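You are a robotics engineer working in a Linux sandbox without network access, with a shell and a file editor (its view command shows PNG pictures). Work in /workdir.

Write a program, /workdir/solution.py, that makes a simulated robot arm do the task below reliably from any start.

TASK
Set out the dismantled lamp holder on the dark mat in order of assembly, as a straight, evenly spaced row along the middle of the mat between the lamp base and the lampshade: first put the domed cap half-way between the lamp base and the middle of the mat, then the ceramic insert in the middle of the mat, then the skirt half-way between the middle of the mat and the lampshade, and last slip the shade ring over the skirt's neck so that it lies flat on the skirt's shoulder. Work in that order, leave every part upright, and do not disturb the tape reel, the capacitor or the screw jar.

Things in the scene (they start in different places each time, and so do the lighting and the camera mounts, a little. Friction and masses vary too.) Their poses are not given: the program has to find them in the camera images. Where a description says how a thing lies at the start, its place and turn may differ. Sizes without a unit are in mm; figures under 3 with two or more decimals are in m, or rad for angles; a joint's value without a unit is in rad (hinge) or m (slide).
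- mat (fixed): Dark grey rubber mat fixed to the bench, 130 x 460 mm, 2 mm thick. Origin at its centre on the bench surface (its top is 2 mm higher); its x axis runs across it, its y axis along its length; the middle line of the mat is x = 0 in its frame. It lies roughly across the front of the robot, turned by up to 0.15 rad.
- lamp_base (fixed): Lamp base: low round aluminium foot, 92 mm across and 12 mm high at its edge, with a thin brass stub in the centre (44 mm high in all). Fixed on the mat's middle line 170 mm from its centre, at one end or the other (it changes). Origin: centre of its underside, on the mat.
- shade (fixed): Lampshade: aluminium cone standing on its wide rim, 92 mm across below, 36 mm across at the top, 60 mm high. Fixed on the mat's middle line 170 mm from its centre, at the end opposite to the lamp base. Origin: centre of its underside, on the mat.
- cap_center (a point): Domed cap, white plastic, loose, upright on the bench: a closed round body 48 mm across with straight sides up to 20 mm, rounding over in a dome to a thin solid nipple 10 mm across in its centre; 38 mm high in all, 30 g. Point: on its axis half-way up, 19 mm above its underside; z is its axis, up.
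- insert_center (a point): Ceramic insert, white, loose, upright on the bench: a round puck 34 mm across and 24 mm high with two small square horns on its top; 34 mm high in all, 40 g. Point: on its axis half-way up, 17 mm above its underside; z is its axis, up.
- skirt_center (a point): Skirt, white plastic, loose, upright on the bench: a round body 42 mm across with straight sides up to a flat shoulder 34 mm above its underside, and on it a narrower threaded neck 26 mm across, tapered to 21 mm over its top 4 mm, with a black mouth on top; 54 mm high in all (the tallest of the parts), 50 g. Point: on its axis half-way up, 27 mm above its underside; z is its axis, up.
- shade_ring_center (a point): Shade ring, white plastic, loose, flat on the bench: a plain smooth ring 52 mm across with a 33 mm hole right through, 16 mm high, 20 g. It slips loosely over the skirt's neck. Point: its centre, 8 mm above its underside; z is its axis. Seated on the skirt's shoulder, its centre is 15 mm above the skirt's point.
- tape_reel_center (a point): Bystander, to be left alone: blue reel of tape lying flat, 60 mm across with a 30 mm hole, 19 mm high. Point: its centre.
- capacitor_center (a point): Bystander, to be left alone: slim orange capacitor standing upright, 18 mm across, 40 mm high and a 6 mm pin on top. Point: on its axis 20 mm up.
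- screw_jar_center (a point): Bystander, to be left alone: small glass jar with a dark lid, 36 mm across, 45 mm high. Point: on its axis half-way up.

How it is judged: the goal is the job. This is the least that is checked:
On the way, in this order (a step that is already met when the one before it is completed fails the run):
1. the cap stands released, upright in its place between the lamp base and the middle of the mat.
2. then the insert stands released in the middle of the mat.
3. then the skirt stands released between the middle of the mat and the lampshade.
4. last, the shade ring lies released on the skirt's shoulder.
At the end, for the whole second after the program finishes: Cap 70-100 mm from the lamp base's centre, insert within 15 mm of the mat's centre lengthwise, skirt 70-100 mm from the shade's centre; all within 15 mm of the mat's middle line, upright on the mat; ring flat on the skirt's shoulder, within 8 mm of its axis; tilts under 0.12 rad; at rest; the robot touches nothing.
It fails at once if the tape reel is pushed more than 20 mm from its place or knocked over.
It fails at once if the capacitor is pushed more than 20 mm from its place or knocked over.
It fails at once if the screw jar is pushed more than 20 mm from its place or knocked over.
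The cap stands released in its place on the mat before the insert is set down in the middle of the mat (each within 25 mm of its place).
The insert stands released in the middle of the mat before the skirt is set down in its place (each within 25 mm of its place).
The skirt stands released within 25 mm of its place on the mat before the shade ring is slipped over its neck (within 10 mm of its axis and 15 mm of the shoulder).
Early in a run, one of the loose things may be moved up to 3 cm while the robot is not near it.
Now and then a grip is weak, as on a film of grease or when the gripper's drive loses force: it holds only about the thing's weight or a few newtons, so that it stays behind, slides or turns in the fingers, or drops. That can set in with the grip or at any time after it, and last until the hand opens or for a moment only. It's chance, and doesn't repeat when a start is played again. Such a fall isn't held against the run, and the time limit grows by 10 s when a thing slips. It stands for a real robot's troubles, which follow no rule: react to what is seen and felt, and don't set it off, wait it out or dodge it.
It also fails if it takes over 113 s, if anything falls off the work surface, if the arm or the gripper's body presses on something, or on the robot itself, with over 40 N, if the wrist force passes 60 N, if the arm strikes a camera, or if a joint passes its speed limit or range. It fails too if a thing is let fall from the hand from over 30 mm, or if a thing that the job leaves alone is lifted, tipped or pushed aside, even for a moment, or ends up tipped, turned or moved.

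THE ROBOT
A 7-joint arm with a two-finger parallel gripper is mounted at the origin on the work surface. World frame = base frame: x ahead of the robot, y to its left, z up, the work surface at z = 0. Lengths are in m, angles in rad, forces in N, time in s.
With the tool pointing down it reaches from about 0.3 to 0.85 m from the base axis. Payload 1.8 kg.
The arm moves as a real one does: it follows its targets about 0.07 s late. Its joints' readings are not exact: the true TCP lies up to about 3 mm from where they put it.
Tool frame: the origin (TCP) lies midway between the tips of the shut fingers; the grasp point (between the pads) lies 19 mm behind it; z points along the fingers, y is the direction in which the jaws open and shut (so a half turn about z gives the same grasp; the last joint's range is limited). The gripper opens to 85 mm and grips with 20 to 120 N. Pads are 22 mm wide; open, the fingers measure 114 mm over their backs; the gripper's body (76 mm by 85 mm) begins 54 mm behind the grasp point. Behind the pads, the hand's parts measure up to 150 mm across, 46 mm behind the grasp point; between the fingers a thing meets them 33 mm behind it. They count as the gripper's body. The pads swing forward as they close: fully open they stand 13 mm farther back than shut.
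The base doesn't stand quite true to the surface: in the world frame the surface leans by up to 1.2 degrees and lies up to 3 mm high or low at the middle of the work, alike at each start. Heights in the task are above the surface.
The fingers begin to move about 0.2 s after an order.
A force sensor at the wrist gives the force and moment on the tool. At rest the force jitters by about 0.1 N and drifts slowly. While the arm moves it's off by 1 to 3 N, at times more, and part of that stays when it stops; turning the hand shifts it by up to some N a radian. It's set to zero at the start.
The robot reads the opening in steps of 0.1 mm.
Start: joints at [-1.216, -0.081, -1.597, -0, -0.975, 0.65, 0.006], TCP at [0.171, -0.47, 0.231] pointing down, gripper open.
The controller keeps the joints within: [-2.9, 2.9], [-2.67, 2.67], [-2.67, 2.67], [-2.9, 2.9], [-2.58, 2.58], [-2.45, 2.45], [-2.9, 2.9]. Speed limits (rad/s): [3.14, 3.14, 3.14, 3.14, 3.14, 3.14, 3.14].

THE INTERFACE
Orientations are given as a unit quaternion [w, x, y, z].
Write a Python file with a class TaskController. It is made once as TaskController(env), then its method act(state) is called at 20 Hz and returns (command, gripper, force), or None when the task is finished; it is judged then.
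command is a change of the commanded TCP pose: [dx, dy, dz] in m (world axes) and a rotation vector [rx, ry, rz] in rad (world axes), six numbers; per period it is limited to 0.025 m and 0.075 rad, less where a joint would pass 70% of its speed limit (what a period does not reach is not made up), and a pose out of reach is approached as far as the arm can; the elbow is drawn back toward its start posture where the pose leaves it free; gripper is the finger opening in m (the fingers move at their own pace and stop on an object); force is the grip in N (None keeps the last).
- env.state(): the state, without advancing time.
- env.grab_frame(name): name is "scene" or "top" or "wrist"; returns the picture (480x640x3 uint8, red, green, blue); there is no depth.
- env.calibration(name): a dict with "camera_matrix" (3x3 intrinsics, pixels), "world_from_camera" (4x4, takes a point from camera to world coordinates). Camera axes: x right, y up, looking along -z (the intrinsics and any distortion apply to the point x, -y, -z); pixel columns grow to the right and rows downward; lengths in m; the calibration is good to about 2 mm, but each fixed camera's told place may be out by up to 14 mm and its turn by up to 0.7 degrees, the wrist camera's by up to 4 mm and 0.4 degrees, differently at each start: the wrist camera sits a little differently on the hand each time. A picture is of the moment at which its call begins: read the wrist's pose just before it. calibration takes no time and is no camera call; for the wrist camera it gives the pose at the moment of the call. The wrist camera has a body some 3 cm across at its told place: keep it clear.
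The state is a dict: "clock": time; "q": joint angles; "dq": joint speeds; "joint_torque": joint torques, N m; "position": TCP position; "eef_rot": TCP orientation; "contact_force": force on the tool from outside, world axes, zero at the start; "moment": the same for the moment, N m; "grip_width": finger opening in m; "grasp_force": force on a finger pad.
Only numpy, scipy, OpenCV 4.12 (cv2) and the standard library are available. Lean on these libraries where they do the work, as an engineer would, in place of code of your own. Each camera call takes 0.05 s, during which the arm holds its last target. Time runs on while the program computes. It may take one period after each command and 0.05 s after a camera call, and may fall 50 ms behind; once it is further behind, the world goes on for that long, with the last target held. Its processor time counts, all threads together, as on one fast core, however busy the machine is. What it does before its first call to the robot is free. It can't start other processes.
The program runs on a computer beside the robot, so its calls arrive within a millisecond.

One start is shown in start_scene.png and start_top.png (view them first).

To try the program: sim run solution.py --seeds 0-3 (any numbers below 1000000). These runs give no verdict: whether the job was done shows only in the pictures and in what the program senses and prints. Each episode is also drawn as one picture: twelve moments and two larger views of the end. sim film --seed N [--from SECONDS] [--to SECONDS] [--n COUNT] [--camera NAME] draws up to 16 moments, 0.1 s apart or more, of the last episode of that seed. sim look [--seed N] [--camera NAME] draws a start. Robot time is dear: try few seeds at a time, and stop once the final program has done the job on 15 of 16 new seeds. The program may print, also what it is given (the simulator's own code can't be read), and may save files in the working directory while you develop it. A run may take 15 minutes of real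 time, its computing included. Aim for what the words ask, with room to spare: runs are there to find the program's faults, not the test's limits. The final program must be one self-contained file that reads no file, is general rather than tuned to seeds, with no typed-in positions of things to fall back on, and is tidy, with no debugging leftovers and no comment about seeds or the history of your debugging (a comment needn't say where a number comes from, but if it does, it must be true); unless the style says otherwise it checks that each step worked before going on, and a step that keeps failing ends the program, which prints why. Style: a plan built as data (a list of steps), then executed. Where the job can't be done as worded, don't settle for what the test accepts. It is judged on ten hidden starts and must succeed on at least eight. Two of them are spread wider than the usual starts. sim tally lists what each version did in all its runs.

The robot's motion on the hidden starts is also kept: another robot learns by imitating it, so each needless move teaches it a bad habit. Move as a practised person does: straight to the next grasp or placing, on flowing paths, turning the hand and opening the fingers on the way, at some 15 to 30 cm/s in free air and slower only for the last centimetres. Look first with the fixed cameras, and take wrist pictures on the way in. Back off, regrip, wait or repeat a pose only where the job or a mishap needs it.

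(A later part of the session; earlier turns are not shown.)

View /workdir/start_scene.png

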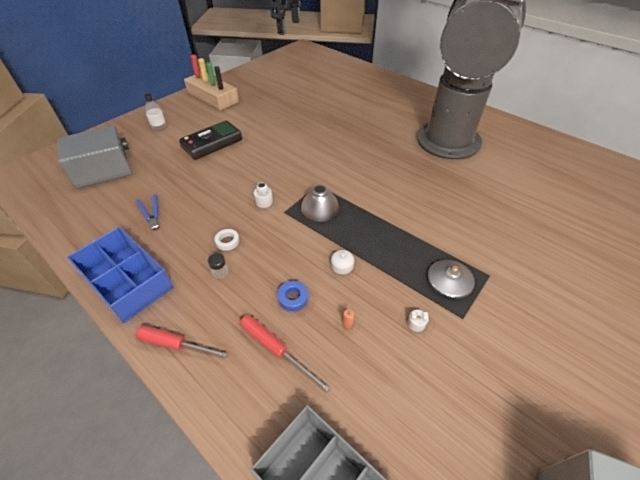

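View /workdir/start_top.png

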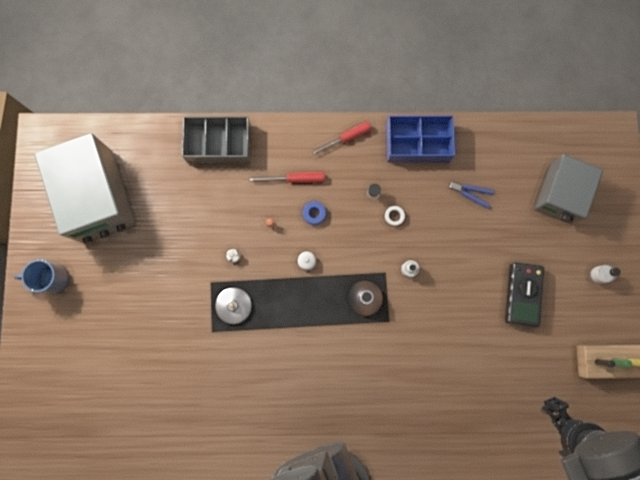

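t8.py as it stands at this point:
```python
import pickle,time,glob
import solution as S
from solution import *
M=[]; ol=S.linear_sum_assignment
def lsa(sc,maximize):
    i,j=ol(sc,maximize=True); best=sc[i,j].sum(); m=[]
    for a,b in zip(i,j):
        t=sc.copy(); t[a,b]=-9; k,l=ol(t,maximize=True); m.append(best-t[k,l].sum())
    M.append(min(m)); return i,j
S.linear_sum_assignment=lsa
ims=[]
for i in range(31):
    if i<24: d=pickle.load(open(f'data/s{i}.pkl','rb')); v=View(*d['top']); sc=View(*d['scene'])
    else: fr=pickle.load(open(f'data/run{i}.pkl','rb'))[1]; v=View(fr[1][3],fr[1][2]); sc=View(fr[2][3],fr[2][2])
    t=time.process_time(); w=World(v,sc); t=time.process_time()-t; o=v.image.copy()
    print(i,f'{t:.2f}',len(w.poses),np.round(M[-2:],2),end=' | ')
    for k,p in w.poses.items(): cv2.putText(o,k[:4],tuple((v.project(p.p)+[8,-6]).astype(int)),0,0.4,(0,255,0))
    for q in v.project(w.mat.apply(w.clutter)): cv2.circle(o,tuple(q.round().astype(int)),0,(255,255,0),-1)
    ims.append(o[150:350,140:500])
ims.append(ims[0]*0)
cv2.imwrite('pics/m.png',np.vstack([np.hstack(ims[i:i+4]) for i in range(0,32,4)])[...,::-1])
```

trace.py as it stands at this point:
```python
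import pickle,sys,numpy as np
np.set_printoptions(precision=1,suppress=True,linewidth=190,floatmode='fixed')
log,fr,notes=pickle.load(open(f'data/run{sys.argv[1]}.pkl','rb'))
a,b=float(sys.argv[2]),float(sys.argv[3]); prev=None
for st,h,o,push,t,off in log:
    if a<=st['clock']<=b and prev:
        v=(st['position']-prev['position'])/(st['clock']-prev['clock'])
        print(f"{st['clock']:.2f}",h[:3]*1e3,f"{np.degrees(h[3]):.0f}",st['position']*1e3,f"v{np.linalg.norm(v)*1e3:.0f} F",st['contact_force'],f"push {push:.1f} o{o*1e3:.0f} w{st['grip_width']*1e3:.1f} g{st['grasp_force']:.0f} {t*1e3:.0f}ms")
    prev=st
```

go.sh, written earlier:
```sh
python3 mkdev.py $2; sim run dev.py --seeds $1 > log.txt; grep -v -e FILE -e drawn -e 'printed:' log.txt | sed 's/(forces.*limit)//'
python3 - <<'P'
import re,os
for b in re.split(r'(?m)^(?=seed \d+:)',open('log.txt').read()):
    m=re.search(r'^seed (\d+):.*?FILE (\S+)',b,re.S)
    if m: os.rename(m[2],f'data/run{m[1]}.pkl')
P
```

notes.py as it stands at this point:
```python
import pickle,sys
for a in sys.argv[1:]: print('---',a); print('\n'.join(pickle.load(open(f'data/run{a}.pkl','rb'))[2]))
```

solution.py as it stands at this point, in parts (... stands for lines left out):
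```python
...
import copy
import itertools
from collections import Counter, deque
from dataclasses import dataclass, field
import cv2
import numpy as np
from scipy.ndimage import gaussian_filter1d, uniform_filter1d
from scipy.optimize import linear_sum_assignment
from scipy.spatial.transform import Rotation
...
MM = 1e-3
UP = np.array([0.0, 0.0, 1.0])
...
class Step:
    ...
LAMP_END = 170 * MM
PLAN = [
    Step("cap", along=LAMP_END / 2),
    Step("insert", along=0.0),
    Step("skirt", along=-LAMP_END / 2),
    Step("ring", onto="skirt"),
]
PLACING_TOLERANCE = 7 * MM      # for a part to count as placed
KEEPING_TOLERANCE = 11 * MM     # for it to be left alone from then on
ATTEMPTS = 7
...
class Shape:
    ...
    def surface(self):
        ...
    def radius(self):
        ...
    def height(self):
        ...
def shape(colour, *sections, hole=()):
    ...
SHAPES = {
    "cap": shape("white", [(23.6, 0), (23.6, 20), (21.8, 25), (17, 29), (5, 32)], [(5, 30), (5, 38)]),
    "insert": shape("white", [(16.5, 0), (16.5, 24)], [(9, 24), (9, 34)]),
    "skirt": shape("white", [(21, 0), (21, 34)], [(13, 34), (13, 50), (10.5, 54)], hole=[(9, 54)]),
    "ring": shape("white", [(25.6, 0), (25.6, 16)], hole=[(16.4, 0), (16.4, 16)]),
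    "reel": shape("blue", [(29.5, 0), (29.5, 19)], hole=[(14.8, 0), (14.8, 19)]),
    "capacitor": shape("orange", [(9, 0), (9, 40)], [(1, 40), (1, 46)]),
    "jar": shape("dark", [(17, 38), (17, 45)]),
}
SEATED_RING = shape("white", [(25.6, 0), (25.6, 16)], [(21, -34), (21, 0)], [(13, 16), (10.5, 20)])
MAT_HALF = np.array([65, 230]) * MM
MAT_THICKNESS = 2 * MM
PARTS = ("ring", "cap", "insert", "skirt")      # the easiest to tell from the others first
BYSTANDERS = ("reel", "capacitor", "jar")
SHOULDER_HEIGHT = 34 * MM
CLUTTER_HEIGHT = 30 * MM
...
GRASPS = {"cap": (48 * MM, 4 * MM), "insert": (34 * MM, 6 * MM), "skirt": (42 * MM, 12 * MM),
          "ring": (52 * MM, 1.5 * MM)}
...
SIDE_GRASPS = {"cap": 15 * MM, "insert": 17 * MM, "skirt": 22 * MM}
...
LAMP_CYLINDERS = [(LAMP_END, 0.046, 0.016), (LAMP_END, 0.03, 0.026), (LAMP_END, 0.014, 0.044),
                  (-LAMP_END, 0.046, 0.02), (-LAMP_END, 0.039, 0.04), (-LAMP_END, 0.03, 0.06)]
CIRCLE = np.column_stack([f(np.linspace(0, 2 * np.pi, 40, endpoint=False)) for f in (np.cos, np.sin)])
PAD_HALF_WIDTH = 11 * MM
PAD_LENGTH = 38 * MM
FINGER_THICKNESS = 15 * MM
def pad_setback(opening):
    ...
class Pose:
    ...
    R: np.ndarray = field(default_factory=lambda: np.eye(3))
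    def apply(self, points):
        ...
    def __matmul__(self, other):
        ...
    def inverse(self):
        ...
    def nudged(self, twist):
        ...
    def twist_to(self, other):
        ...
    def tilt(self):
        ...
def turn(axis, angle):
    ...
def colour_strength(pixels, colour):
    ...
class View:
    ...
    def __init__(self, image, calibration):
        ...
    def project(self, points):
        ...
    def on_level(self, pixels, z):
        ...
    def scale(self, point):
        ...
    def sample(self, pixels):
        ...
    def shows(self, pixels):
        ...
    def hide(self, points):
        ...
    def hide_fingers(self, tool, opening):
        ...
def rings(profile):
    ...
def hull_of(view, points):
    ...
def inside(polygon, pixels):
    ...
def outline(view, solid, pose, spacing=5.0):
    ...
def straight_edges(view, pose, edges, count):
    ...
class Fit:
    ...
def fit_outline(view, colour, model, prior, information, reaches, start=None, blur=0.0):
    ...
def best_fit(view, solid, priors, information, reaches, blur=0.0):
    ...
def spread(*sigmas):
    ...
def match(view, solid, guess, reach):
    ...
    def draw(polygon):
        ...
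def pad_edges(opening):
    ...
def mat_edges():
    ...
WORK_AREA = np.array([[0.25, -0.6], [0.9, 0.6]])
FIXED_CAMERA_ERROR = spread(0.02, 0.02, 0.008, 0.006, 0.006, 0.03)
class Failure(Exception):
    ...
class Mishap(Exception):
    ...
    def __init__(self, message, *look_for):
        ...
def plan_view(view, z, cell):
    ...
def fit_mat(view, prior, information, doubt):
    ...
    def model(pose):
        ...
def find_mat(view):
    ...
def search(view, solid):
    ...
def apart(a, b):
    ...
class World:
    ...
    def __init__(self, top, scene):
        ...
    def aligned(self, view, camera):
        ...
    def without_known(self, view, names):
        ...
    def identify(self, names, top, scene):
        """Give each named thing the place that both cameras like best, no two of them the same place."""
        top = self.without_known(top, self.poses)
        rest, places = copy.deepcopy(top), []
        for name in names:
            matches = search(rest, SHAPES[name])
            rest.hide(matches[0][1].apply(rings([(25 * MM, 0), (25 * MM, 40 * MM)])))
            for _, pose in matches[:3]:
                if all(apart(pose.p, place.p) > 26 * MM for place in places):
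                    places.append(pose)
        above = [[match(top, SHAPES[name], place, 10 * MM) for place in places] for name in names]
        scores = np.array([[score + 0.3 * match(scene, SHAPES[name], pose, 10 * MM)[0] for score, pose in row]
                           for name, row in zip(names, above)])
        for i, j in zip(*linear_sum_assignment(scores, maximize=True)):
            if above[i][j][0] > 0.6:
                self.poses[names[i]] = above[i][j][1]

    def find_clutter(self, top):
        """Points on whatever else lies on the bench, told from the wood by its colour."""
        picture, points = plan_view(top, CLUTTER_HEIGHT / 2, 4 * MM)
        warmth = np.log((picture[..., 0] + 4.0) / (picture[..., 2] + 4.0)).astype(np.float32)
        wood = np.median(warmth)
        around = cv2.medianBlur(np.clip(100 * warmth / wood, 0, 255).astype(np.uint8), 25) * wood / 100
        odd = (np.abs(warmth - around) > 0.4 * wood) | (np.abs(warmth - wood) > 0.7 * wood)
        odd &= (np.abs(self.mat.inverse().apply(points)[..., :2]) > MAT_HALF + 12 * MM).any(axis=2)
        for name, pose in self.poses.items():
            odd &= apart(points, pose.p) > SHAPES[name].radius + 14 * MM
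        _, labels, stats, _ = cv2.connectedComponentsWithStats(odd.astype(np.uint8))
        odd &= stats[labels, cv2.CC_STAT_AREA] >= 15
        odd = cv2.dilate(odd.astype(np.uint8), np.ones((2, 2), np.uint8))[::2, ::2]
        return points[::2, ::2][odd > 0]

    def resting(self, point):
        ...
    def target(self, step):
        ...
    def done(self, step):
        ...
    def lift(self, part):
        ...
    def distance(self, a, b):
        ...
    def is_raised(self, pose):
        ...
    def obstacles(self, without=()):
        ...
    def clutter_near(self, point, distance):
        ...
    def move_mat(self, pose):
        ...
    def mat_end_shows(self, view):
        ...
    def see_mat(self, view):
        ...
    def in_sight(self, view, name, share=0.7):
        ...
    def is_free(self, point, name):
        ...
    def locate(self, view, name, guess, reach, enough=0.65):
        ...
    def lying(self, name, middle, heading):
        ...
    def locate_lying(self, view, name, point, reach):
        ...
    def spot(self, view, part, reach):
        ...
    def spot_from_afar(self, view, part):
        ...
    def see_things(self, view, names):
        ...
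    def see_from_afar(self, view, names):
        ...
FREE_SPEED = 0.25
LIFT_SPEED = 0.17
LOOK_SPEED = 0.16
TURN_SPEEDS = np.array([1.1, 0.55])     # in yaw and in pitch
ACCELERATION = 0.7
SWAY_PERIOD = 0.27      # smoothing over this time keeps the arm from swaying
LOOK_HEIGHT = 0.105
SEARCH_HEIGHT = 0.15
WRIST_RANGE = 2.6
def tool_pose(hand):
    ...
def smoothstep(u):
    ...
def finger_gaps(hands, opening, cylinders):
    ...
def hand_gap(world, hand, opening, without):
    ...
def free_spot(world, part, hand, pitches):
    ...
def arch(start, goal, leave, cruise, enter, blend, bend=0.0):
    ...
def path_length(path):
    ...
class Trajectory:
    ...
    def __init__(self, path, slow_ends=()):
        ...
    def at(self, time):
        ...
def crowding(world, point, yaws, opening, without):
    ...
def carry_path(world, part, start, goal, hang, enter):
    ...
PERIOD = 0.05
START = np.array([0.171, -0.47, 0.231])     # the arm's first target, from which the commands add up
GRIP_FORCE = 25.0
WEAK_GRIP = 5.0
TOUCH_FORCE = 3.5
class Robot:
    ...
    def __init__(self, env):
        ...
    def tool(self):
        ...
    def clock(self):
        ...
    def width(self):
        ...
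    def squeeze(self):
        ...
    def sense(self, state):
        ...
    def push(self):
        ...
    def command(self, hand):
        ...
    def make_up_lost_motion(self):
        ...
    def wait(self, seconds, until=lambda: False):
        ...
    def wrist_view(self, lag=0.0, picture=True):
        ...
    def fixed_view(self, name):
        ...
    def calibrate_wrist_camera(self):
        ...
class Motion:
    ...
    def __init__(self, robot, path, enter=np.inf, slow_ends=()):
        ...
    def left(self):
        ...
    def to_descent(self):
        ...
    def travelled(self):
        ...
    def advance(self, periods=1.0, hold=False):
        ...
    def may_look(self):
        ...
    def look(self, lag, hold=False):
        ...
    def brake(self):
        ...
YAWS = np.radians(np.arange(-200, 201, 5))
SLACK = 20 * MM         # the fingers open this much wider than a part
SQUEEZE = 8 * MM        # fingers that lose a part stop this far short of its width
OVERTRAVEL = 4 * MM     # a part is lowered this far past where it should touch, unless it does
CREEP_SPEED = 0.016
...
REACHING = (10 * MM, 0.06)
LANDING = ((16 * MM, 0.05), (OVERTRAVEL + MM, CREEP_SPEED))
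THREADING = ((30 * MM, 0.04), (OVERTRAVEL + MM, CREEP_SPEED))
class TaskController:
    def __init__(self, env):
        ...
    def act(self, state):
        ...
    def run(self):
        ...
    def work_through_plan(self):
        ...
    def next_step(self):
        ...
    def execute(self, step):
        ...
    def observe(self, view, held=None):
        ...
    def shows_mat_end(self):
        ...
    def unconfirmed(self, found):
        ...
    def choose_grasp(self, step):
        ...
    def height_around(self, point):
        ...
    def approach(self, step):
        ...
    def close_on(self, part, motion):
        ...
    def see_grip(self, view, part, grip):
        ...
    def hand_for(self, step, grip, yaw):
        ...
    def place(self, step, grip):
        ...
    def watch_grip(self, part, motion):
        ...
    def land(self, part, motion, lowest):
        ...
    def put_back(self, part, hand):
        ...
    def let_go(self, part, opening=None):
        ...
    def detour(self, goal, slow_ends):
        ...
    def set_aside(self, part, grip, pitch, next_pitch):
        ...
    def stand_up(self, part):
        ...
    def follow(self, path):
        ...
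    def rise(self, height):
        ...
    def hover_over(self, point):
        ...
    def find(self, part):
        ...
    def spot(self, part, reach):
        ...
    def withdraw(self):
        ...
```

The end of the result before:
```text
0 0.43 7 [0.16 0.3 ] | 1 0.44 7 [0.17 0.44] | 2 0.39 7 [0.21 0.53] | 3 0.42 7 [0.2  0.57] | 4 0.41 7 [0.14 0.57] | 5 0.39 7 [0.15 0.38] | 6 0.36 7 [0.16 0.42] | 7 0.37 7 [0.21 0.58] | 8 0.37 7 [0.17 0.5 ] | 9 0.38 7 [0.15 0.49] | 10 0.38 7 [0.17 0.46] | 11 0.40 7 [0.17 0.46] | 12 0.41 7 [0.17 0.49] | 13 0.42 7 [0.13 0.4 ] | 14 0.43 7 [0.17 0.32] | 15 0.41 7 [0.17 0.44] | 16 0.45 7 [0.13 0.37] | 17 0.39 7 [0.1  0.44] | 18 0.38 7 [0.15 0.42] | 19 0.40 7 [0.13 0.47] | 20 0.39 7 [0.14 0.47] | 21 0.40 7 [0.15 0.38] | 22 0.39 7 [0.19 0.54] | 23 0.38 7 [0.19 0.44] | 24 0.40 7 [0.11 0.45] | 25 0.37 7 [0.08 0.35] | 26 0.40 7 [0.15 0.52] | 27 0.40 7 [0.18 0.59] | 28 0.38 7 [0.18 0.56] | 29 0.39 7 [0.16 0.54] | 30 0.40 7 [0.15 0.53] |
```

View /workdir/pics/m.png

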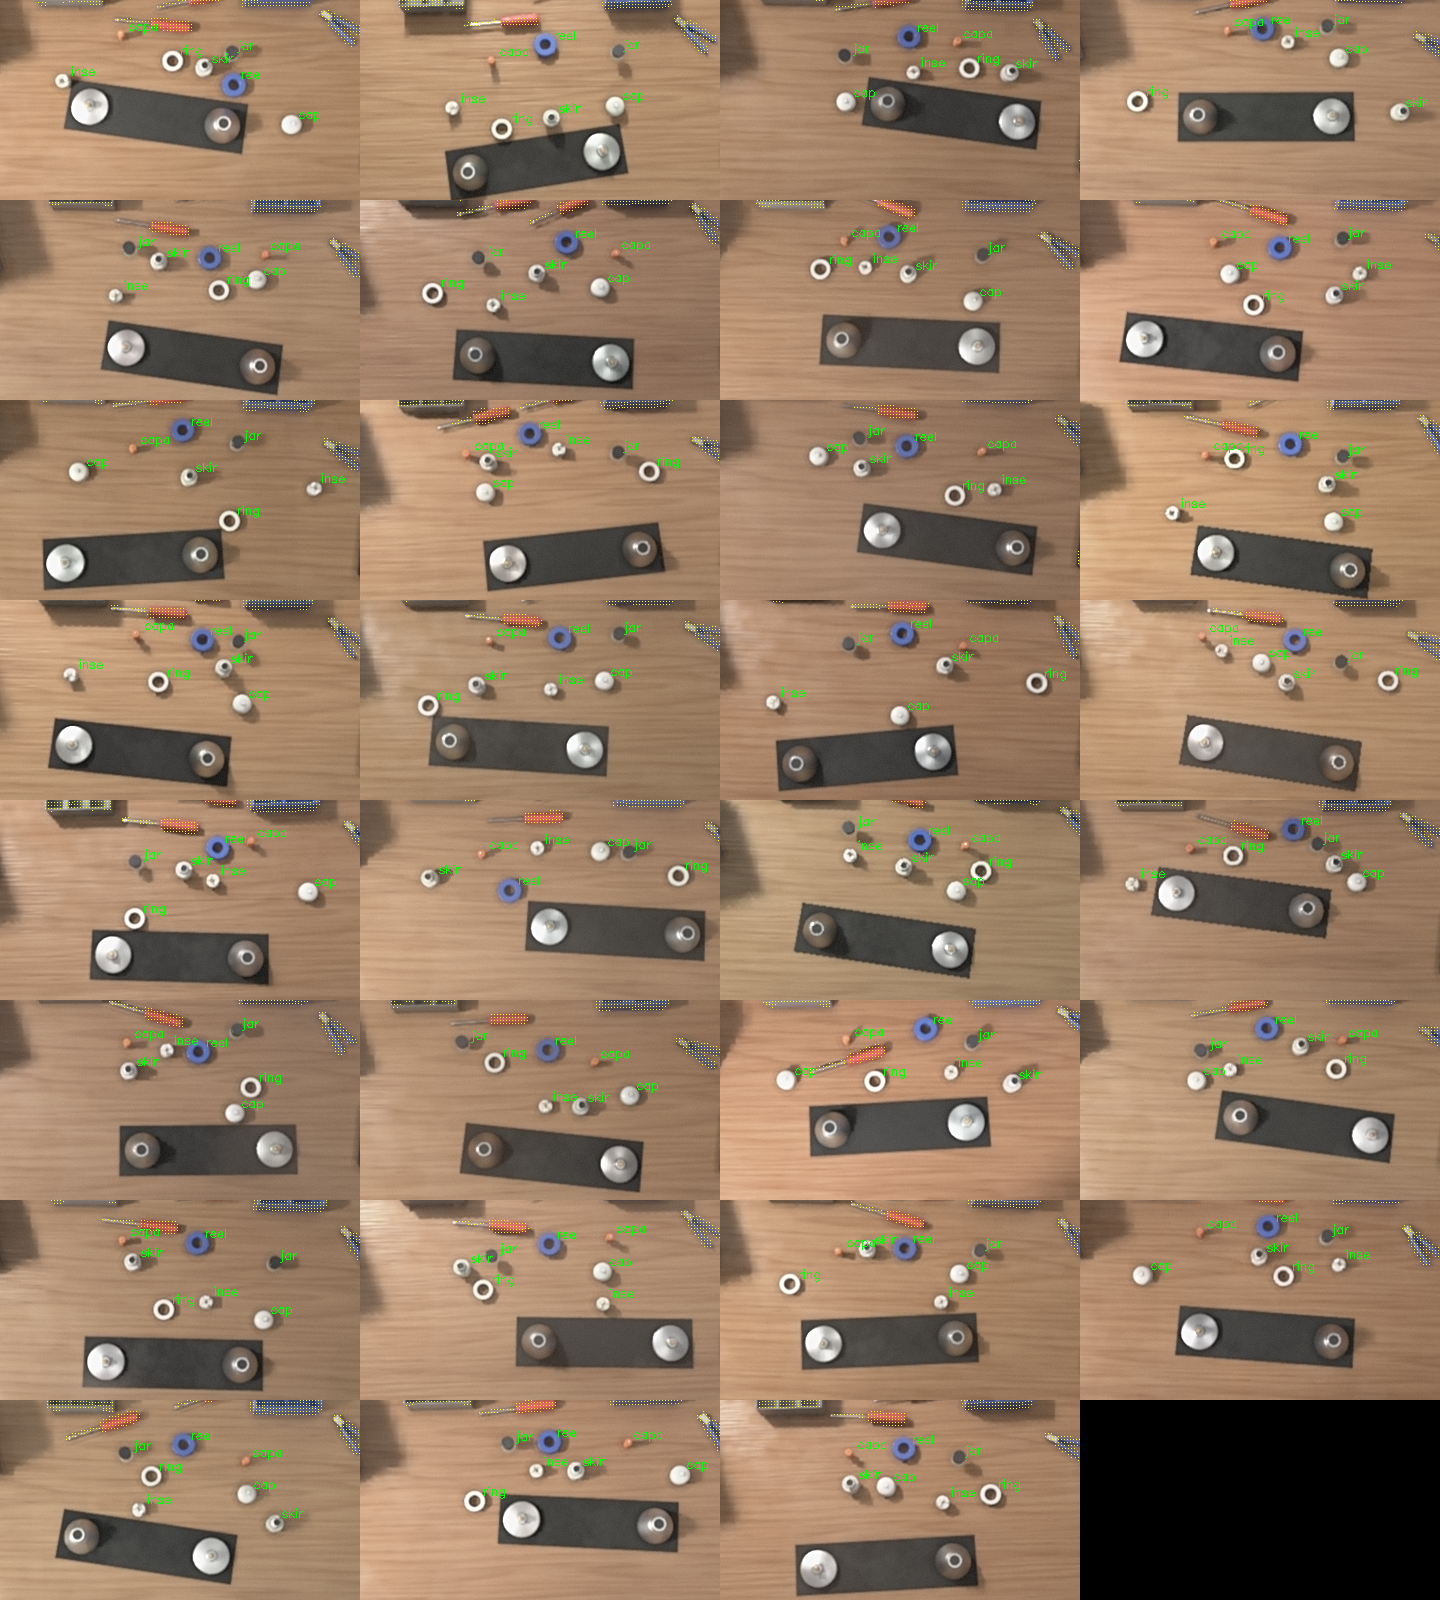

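```bash
cd /workdir; python3 - <<'E'
exec(open('ed.py').read())
rep('''        odd = (np.abs(warmth - around) > 0.4 * wood) | (np.abs(warmth - wood) > 0.7 * wood)
''','''        cooler = (warmth < around - 0.3 * wood) | (warmth < 0.3 * wood)
        warmer = (warmth > 1.5 * wood).astype(np.uint8)
        odd = cooler | (cv2.morphologyEx(warmer, cv2.MORPH_OPEN, np.ones((3, 3), np.uint8)) > 0)
''')
rep('''        _, labels, stats, _ = cv2.connectedComponentsWithStats(odd.astype(np.uint8))
        odd &= stats[labels, cv2.CC_STAT_AREA] >= 15
''','')
rep('score + 0.3 * match(scene','score + 0.7 * match(scene')
save()
E
OMP_NUM_THREADS=1 python3 t8.py; echo
cat > audit.py <<'E'
# independent audit from recorded frames: bystander shifts (first vs last scene picture), clearances from the arm's measured path
import pickle,sys,re
from solution import *
np.set_printoptions(precision=0,suppress=True)
for a in sys.argv[1:]:
    log,fr,notes=pickle.load(open(f'data/run{a}.pkl','rb'))
    w=World(View(fr[1][3],fr[1][2]),View(fr[2][3],fr[2][2]))
    sc=[f for f in fr if f[0]=='scene']; v0,v1=(w.aligned(View(f[3],f[2]),'scene') for f in (sc[0],sc[-1])); s=''
    for n in BYSTANDERS:
        p=w.poses[n]; m0,m1=(match(v,SHAPES[n],p,0.035) for v in (v0,v1)); s+=f' {n[:4]} {apart(m0[1].p,m1[1].p)*1e3:.0f}({m1[0]:.2f})'
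    T=np.array([l[0]['clock'] for l in log]); P=np.array([l[0]['position'] for l in log])
    print(a,s,'| gaps',[n.split()[4] for n in notes if 'closed' in n],'pics',sum(f[0]=='wrist' for f in fr),'path %.2f'%np.linalg.norm(np.diff(P,axis=0),axis=1).sum(),re.findall(r'AFAR \w+\[.*?\]',' '.join(notes)),
      [m for n in notes if 'True' in n for m in re.findall(r'\w+\[.*?\]',n) if np.linalg.norm(np.array(m[m.index('[')+1:-1].split(),float))>8])
E
bash go.sh 9,19,22,25,15,11 || true
```

View /workdir/pics/m.png

```text
0 0.41 7 [0.19 0.47] | 1 0.43 7 [0.21 0.63] | 2 0.38 7 [0.25 0.9 ] | 3 0.40 7 [0.23 0.96] | 4 0.40 7 [0.18 0.95] | 5 0.39 7 [0.19 0.76] | 6 0.32 7 [0.19 0.64] | 7 0.38 7 [0.25 0.96] | 8 0.38 7 [0.21 0.89] | 9 0.44 7 [0.18 0.85] | 10 0.37 7 [0.22 0.83] | 11 0.40 7 [0.2 0.7] | 12 0.39 7 [0.2  0.86] | 13 0.34 7 [0.16 0.78] | 14 0.34 7 [0.2  0.62] | 15 0.35 7 [0.22 0.74] | 16 0.42 7 [0.16 0.66] | 17 0.43 7 [0.13 0.79] | 18 0.38 7 [0.19 0.76] | 19 0.37 7 [0.12 0.79] | 20 0.38 7 [0.18 0.84] | 21 0.40 7 [0.18 0.58] | 22 0.40 7 [0.22 0.82] | 23 0.37 7 [0.22 0.78] | 24 0.41 7 [0.14 0.82] | 25 0.41 7 [0.11 0.65] | 26 0.40 7 [0.19 0.85] | 27 0.38 7 [0.17 0.98] | 28 0.38 7 [0.22 0.75] | 29 0.38 7 [0.21 0.91] | 30 0.39 7 [0.19 0.9 ] | 
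seed 9: ran (27.39 s, 0.24 s of it while the program computed)
  peaks : {'wrist_N': 13.72, 'joint_speed': 0.26}
    done: the row is laid out and the ring is seated
    END cap[ 0.6 84.9 -0.5] insert[-0.1 -0.1  0.1] skirt[  0.4 -85.1  -0.2] ring[  0.7 -85.6  33.1]
seed 19: ran (26.02 s, 0.23 s of it while the program computed)
  peaks : {'wrist_N': 8.2, 'joint_speed': 0.24}
    done: the row is laid out and the ring is seated
    END cap[ 0.  85.9  0.2] insert[ 0.4  0.7 -0.4] skirt[ -1.3 -86.   -0.1] ring[ -0.5 -87.1  33.7]
seed 22: ran (27.6 s, 0.25 s of it while the program computed)
  peaks : {'wrist_N': 10.2, 'joint_speed': 0.33}
    done: the row is laid out and the ring is seated
    END cap[-0.4 84.4 -0.5] insert[-0.8  0.2 -0.1] skirt[  0.2 -84.9  -0.7] ring[  0.5 -84.4  32.9]
seed 25: ran (26.52 s, 0.22 s of it while the program computed)
  peaks : {'wrist_N': 12.52, 'joint_speed': 0.3}
    done: the row is laid out and the ring is seated
    END cap[-1.5 85.4  0.3] insert[-1.   0.2  0.9] skirt[ -0.4 -84.5  -0.5] ring[ -1.  -84.4  33.2]
seed 15: ran (28.66 s, 0.26 s of it while the program computed)
  peaks : {'wrist_N': 15.81, 'joint_speed': 0.25}
    22.1 s: the ring has slipped out of the fingers
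    done: the row is laid out and the ring is seated
    END cap[ 0.5 85.2 -0.4] insert[ 0.1  0.3 -0.2] skirt[  0.6 -84.8  -0.3] ring[  2.1 -85.3  33.7]
seed 11: ran (26.23 s, 0.23 s of it while the program computed)
  peaks : {'wrist_N': 11.97, 'joint_speed': 0.25}
    done: the row is laid out and the ring is seated
    END cap[-0.2 84.2 -0.1] insert[-0.2  1.2 -0.2] skirt[ -0.9 -85.8   0. ] ring[ -0.3 -86.3  33.4]
6 run
```

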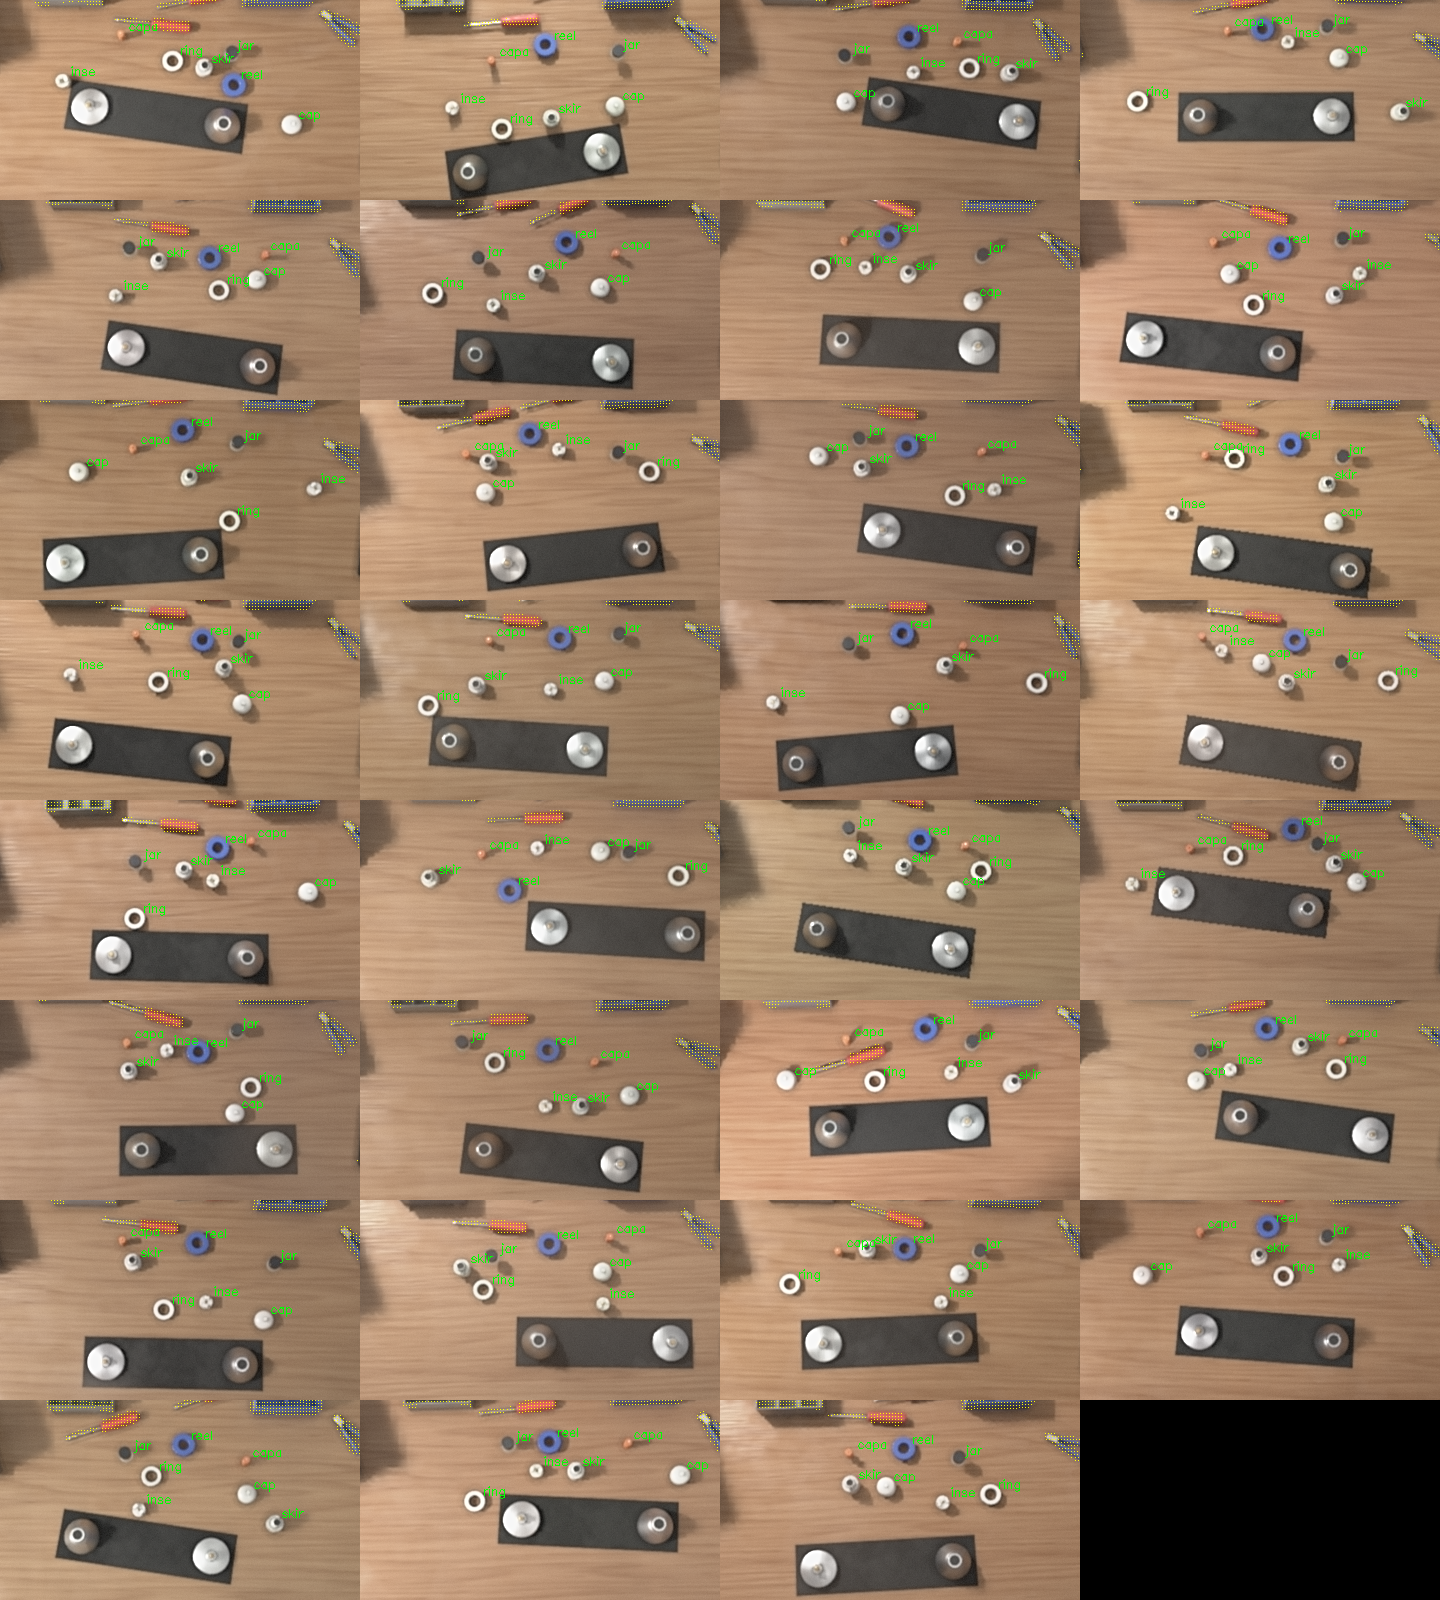

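```bash
cd /workdir; export OMP_NUM_THREADS=1; python3 audit.py 9 19 22 25 15 11; python3 trace.py 15 20.9 23.6 | cut -c1-130; cat > plot.py <<'E'
import pickle,sys,numpy as np,cv2
rows=[]
for a in sys.argv[1:]:
    log,fr,_=pickle.load(open(f'data/run{a}.pkl','rb'))
    T=np.array([l[0]['clock'] for l in log]); P=np.array([l[0]['position'] for l in log]); Y=np.array([l[1][3] for l in log]); W=np.array([l[0]['grip_width'] for l in log])
    v=np.r_[0,np.linalg.norm(np.diff(P,axis=0),axis=1)/np.diff(T)]
    im=np.full((330,1600,3),255,np.uint8)
    pl=lambda x,y,c:cv2.polylines(im,[np.c_[x,y].round().astype(np.int32)],False,c,1,cv2.LINE_AA)
    for k in (0,.1,.2,.3): pl([0,1150],[320-k*1000]*2,(220,220,220))
    pl(T*40,320-v*1000,(0,0,255)); pl(T*40,320-P[:,2]*1000,(255,0,0)); pl(T*40,60-(Y+1.4)*60,(0,150,0)); pl(T*40,320-W*1000,(120,120,120))
    pl(1380-P[:,1]*450,400-P[:,0]*450,(0,0,0)); rows.append(im)
cv2.imwrite('pics/m.png',np.vstack(rows))
E
python3 plot.py 9 19 22 25
```

View /workdir/pics/m.png

```text
9  reel 2(0.92) capa 0(0.93) jar 0(0.96) | gaps ['15', '21', '37', '56'] pics 14 path 3.65 ['AFAR insert[-13.9  21.3  -0. ]', 'AFAR jar[ 7.1  6.1 -0. ]'] []
19  reel 0(0.90) capa 0(0.92) jar 2(0.93) | gaps ['18', '58', '29', '19'] pics 14 path 3.29 ['AFAR jar[9.9 6.  0. ]', 'AFAR skirt[-27.7   1.3  -0. ]', 'AFAR jar[ 8.5  7.5 -0. ]', 'AFAR jar[ 8.5  7.5 -0.2]'] ['jar[-10.1  -7.3   0. ]', 'jar[-9.2 -7.2  0. ]']
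22  reel 0(0.88) capa 0(0.85) jar 2(0.89) | gaps ['66', '43', '86', '17'] pics 14 path 3.62 ['AFAR jar[8.6 8.3 0. ]'] ['cap[-9.9 10.9 -1.7]']
25  reel 0(0.91) capa 0(0.95) jar 0(0.95) | gaps ['20', '62', '21', '29'] pics 15 path 3.35 ['AFAR ring[-11.8  20.8  -0.1]'] []
15  reel 0(0.91) capa 0(0.95) jar 3(0.95) | gaps ['19', '48', '40', '91', '89'] pics 16 path 3.44 ['AFAR insert[-13.5 -24.9   0. ]', 'AFAR jar[ 5.7  7.2 -0. ]'] []
11  reel 0(0.93) capa 2(0.93) jar 0(0.97) | gaps ['16', '67', '30', '21'] pics 15 path 3.35 ['AFAR jar[ 7.1  6.2 -0. ]', 'AFAR jar[ 7.1  6.3 -0. ]'] ['cap[  4.  -22.2  -0.2]', 'jar[-6.7 -7.9  0. ]']
20.91 [ 623.1 -294.3    2.1] -85 [ 623.6 -294.2    3.4] v16 F [ 0.6 -0.4  0.0] push -0.1 o44 w72.0 g0 0ms
20.96 [ 623.1 -294.3    2.1] -85 [ 623.7 -294.2    3.0] v8 F [ 0.3 -0.3  0.0] push -0.0 o44 w72.0 g0 0ms
21.01 [ 623.1 -294.3    2.1] -85 [ 623.7 -294.2    2.8] v3 F [ 0.1 -0.2 -0.0] push -0.1 o44 w72.0 g0 20ms
21.11 [ 623.1 -294.3    2.1] -85 [ 623.9 -294.3    2.9] v3 F [ 0.3 -0.5 -0.3] push -0.2 o44 w66.3 g0 0ms
21.16 [ 623.1 -294.3    2.1] -85 [ 623.9 -294.3    2.9] v1 F [-0.0 -0.6  0.2] push 0.2 o44 w59.1 g0 0ms
21.21 [ 623.1 -294.3    2.2] -85 [ 623.8 -294.2    2.8] v3 F [-0.7 -0.4 17.4] push 17.2 o44 w51.7 g18 21ms
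21.26 [ 623.1 -294.3    2.6] -85 [ 624.8 -294.8    3.7] v28 F [ 1.0 -0.8  1.0] push 0.6 o44 w51.2 g26 0ms
21.31 [ 623.1 -294.3    3.6] -85 [ 624.6 -294.6    3.1] v13 F [ 0.2 -0.6 13.1] push 12.5 o44 w51.2 g27 0ms
21.36 [ 623.1 -294.3    5.6] -85 [ 624.5 -294.6    3.2] v4 F [ 0.5 -0.5  0.4] push -0.2 o44 w51.2 g26 0ms
21.41 [ 623.0 -294.2    8.9] -85 [ 624.4 -294.6    3.2] v2 F [ 0.5 -0.2  1.1] push 0.5 o44 w50.6 g21 1ms
21.46 [ 622.8 -293.9   13.7] -85 [ 624.4 -294.6    3.1] v2 F [ 1.2 -0.3  1.7] push 0.8 o44 w49.9 g26 0ms
21.51 [ 622.3 -293.4   19.8] -85 [ 622.9 -293.9    3.1] v32 F [ 1.3 -0.4 -0.8] push -1.3 o44 w50.4 g7 0ms
21.56 [ 621.8 -292.8   24.8] -85 [ 619.3 -292.4    4.9] v87 F [ 0.6  1.0 -1.6] push -1.6 o44 w50.6 g1 1ms
21.61 [ 621.3 -292.3   28.1] -85 [ 617.7 -291.7   10.4] v114 F [-0.0 -0.0 -1.3] push -0.9 o44 w50.6 g0 0ms
21.66 [ 621.1 -292.1   29.7] -85 [ 619.2 -292.2   18.4] v165 F [ 0.3 -0.1 -0.3] push 0.1 o44 w50.3 g0 0ms
21.71 [ 621.1 -292.1   29.6] -85 [ 621.2 -293.1   25.6] v150 F [ 1.4 -1.3  1.5] push 1.7 o44 w46.6 g0 0ms
21.76 [ 621.1 -292.1   29.5] -85 [ 621.4 -293.4   29.5] v77 F [-0.1 -0.4  1.4] push 1.3 o72 w44.0 g0 0ms
21.81 [ 621.1 -292.1   29.5] -85 [ 620.8 -293.3   30.1] v17 F [ 0.4 -0.1  0.5] push 0.3 o72 w44.0 g0 1ms
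21.86 [ 621.1 -292.1   29.5] -85 [ 619.8 -292.7   28.8] v35 F [ 1.0 -0.1 -1.0] push -0.9 o72 w44.0 g0 0ms
21.91 [ 621.1 -292.1   29.5] -85 [ 618.6 -292.1   28.0] v30 F [-0.4  0.5 -0.9] push -0.6 o72 w44.0 g0 0ms
21.96 [ 621.1 -292.1   29.5] -85 [ 619.2 -292.5   28.9] v22 F [-0.5  0.1 -0.7] push -0.3 o72 w44.0 g0 0ms
22.01 [ 621.1 -292.1   29.5] -85 [ 620.2 -292.9   29.9] v28 F [ 1.1 -0.5  0.6] push 0.8 o72 w49.9 g0 0ms
22.06 [ 621.1 -292.1   29.5] -85 [ 620.3 -293.0   30.0] v4 F [ 0.6 -0.2  0.3] push 0.3 o72 w57.2 g0 0ms
22.11 [ 621.1 -292.1   29.5] -85 [ 620.1 -292.9   29.8] v6 F [ 0.4 -0.5 -0.1] push -0.0 o72 w64.4 g0 0ms
22.16 [ 621.1 -292.1   29.5] -85 [ 620.2 -293.0   29.9] v4 F [ 0.2 -0.6 -0.0] push 0.1 o72 w71.0 g0 0ms
22.21 [ 621.1 -292.1   29.4] -85 [ 620.6 -293.1   30.2] v10 F [ 0.3 -0.8  0.1] push 0.1 o72 w72.0 g0 20ms
22.31 [ 621.1 -292.2   29.0] -85 [ 620.9 -293.2   30.5] v4 F [ 0.4 -0.3  0.2] push 0.2 o72 w72.0 g0 0ms
22.36 [ 621.0 -292.2   28.0] -85 [ 620.7 -293.2   30.5] v4 F [ 0.5 -0.5  0.4] push 0.3 o72 w72.0 g0 0ms
22.41 [ 620.8 -292.3   26.0] -85 [ 620.6 -293.0   30.4] v4 F [ 0.6 -0.5  0.4] push 0.2 o72 w72.0 g0 0ms
22.46 [ 620.6 -292.3   23.2] -85 [ 620.8 -292.7   29.9] v12 F [ 1.1 -0.1  0.7] push 0.4 o72 w72.0 g0 1ms
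22.51 [ 620.3 -292.4   19.7] -85 [ 620.6 -292.3   28.7] v26 F [ 0.9 -0.1  0.8] push 0.4 o72 w72.0 g0 1ms
22.56 [ 620.0 -292.6   15.9] -85 [ 621.0 -292.5   26.6] v43 F [ 1.5 -1.0  0.7] push 0.2 o72 w72.0 g0 0ms
22.61 [ 619.7 -292.7   12.0] -85 [ 621.2 -292.7   23.8] v56 F [ 1.3 -1.3  0.1] push -0.3 o72 w72.0 g0 0ms
22.66 [ 619.4 -292.8    8.7] -85 [ 621.6 -292.9   20.1] v75 F [ 0.5 -1.1 -0.5] push -0.7 o72 w72.0 g0 2ms
22.71 [ 619.2 -292.9    6.2] -85 [ 621.3 -292.7   15.3] v97 F [ 0.7 -0.4 -0.7] push -0.7 o72 w72.0 g0 0ms
22.76 [ 619.1 -292.9    4.4] -85 [ 620.0 -292.0   10.1] v108 F [ 0.6  0.7 -1.8] push -1.3 o72 w72.0 g0 0ms
22.81 [ 619.0 -293.0    3.2] -85 [ 618.5 -291.4    5.8] v92 F [ 0.3  0.9 -0.1] push 0.3 o72 w72.0 g0 1ms
22.86 [ 618.9 -293.0    2.5] -85 [ 617.8 -291.2    3.1] v56 F [ 0.2  0.2 -0.7] push -0.2 o44 w72.0 g0 0ms
22.91 [ 618.9 -293.0    2.3] -85 [ 618.2 -291.2    1.9] v24 F [ 0.7  0.0 -0.1] push 0.3 o44 w72.0 g0 0ms
22.96 [ 618.9 -293.0    2.2] -85 [ 618.9 -291.5    1.8] v15 F [ 0.9 -0.4  0.4] push 0.6 o44 w72.0 g0 0ms
23.01 [ 618.9 -293.0    2.2] -85 [ 619.3 -291.8    2.0] v12 F [0.6 0.1 0.3] push 0.3 o44 w72.0 g0 14ms
23.11 [ 618.9 -293.0    2.2] -85 [ 619.5 -291.8    2.0] v2 F [ 0.6 -0.1  0.1] push 0.1 o44 w66.3 g0 0ms
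23.16 [ 618.9 -293.0    2.2] -85 [ 619.4 -291.7    1.8] v5 F [ 0.5  0.1 -0.1] push -0.0 o44 w59.1 g0 0ms
23.21 [ 618.9 -293.0    2.2] -85 [ 619.4 -291.9    1.9] v3 F [ 0.7 -0.2  0.5] push 0.4 o44 w51.6 g0 0ms
23.26 [ 618.9 -293.0    2.3] -85 [ 620.2 -292.3    2.7] v25 F [ 0.8 -0.1 -0.2] push -0.2 o44 w49.9 g27 19ms
23.31 [ 618.9 -293.0    2.7] -85 [ 620.2 -292.2    2.3] v8 F [ 0.6 -0.1 -0.6] push -0.4 o44 w49.9 g27 0ms
23.36 [ 618.9 -293.0    3.7] -85 [ 620.0 -292.1    2.3] v4 F [ 0.1  0.4 -0.1] push -0.0 o44 w49.9 g27 0ms
23.41 [ 618.9 -293.0    5.7] -85 [ 619.9 -292.1    2.2] v4 F [ 0.3  0.3 -0.3] push -0.1 o44 w49.9 g27 0ms
23.46 [ 618.8 -292.9    9.0] -85 [ 619.9 -292.1    2.2] v1 F [ 0.4 -0.0 -0.2] push -0.0 o44 w49.9 g27 1ms
23.51 [ 618.6 -292.6   13.8] -85 [ 619.9 -292.1    2.2] v1 F [ 0.5  0.1 -0.1] push 0.1 o44 w49.9 g27 0ms
23.56 [ 618.1 -292.1   20.0] -85 [ 619.0 -291.9    2.8] v21 F [ 0.9  0.0 -1.4] push -0.9 o44 w49.9 g27 0ms
```

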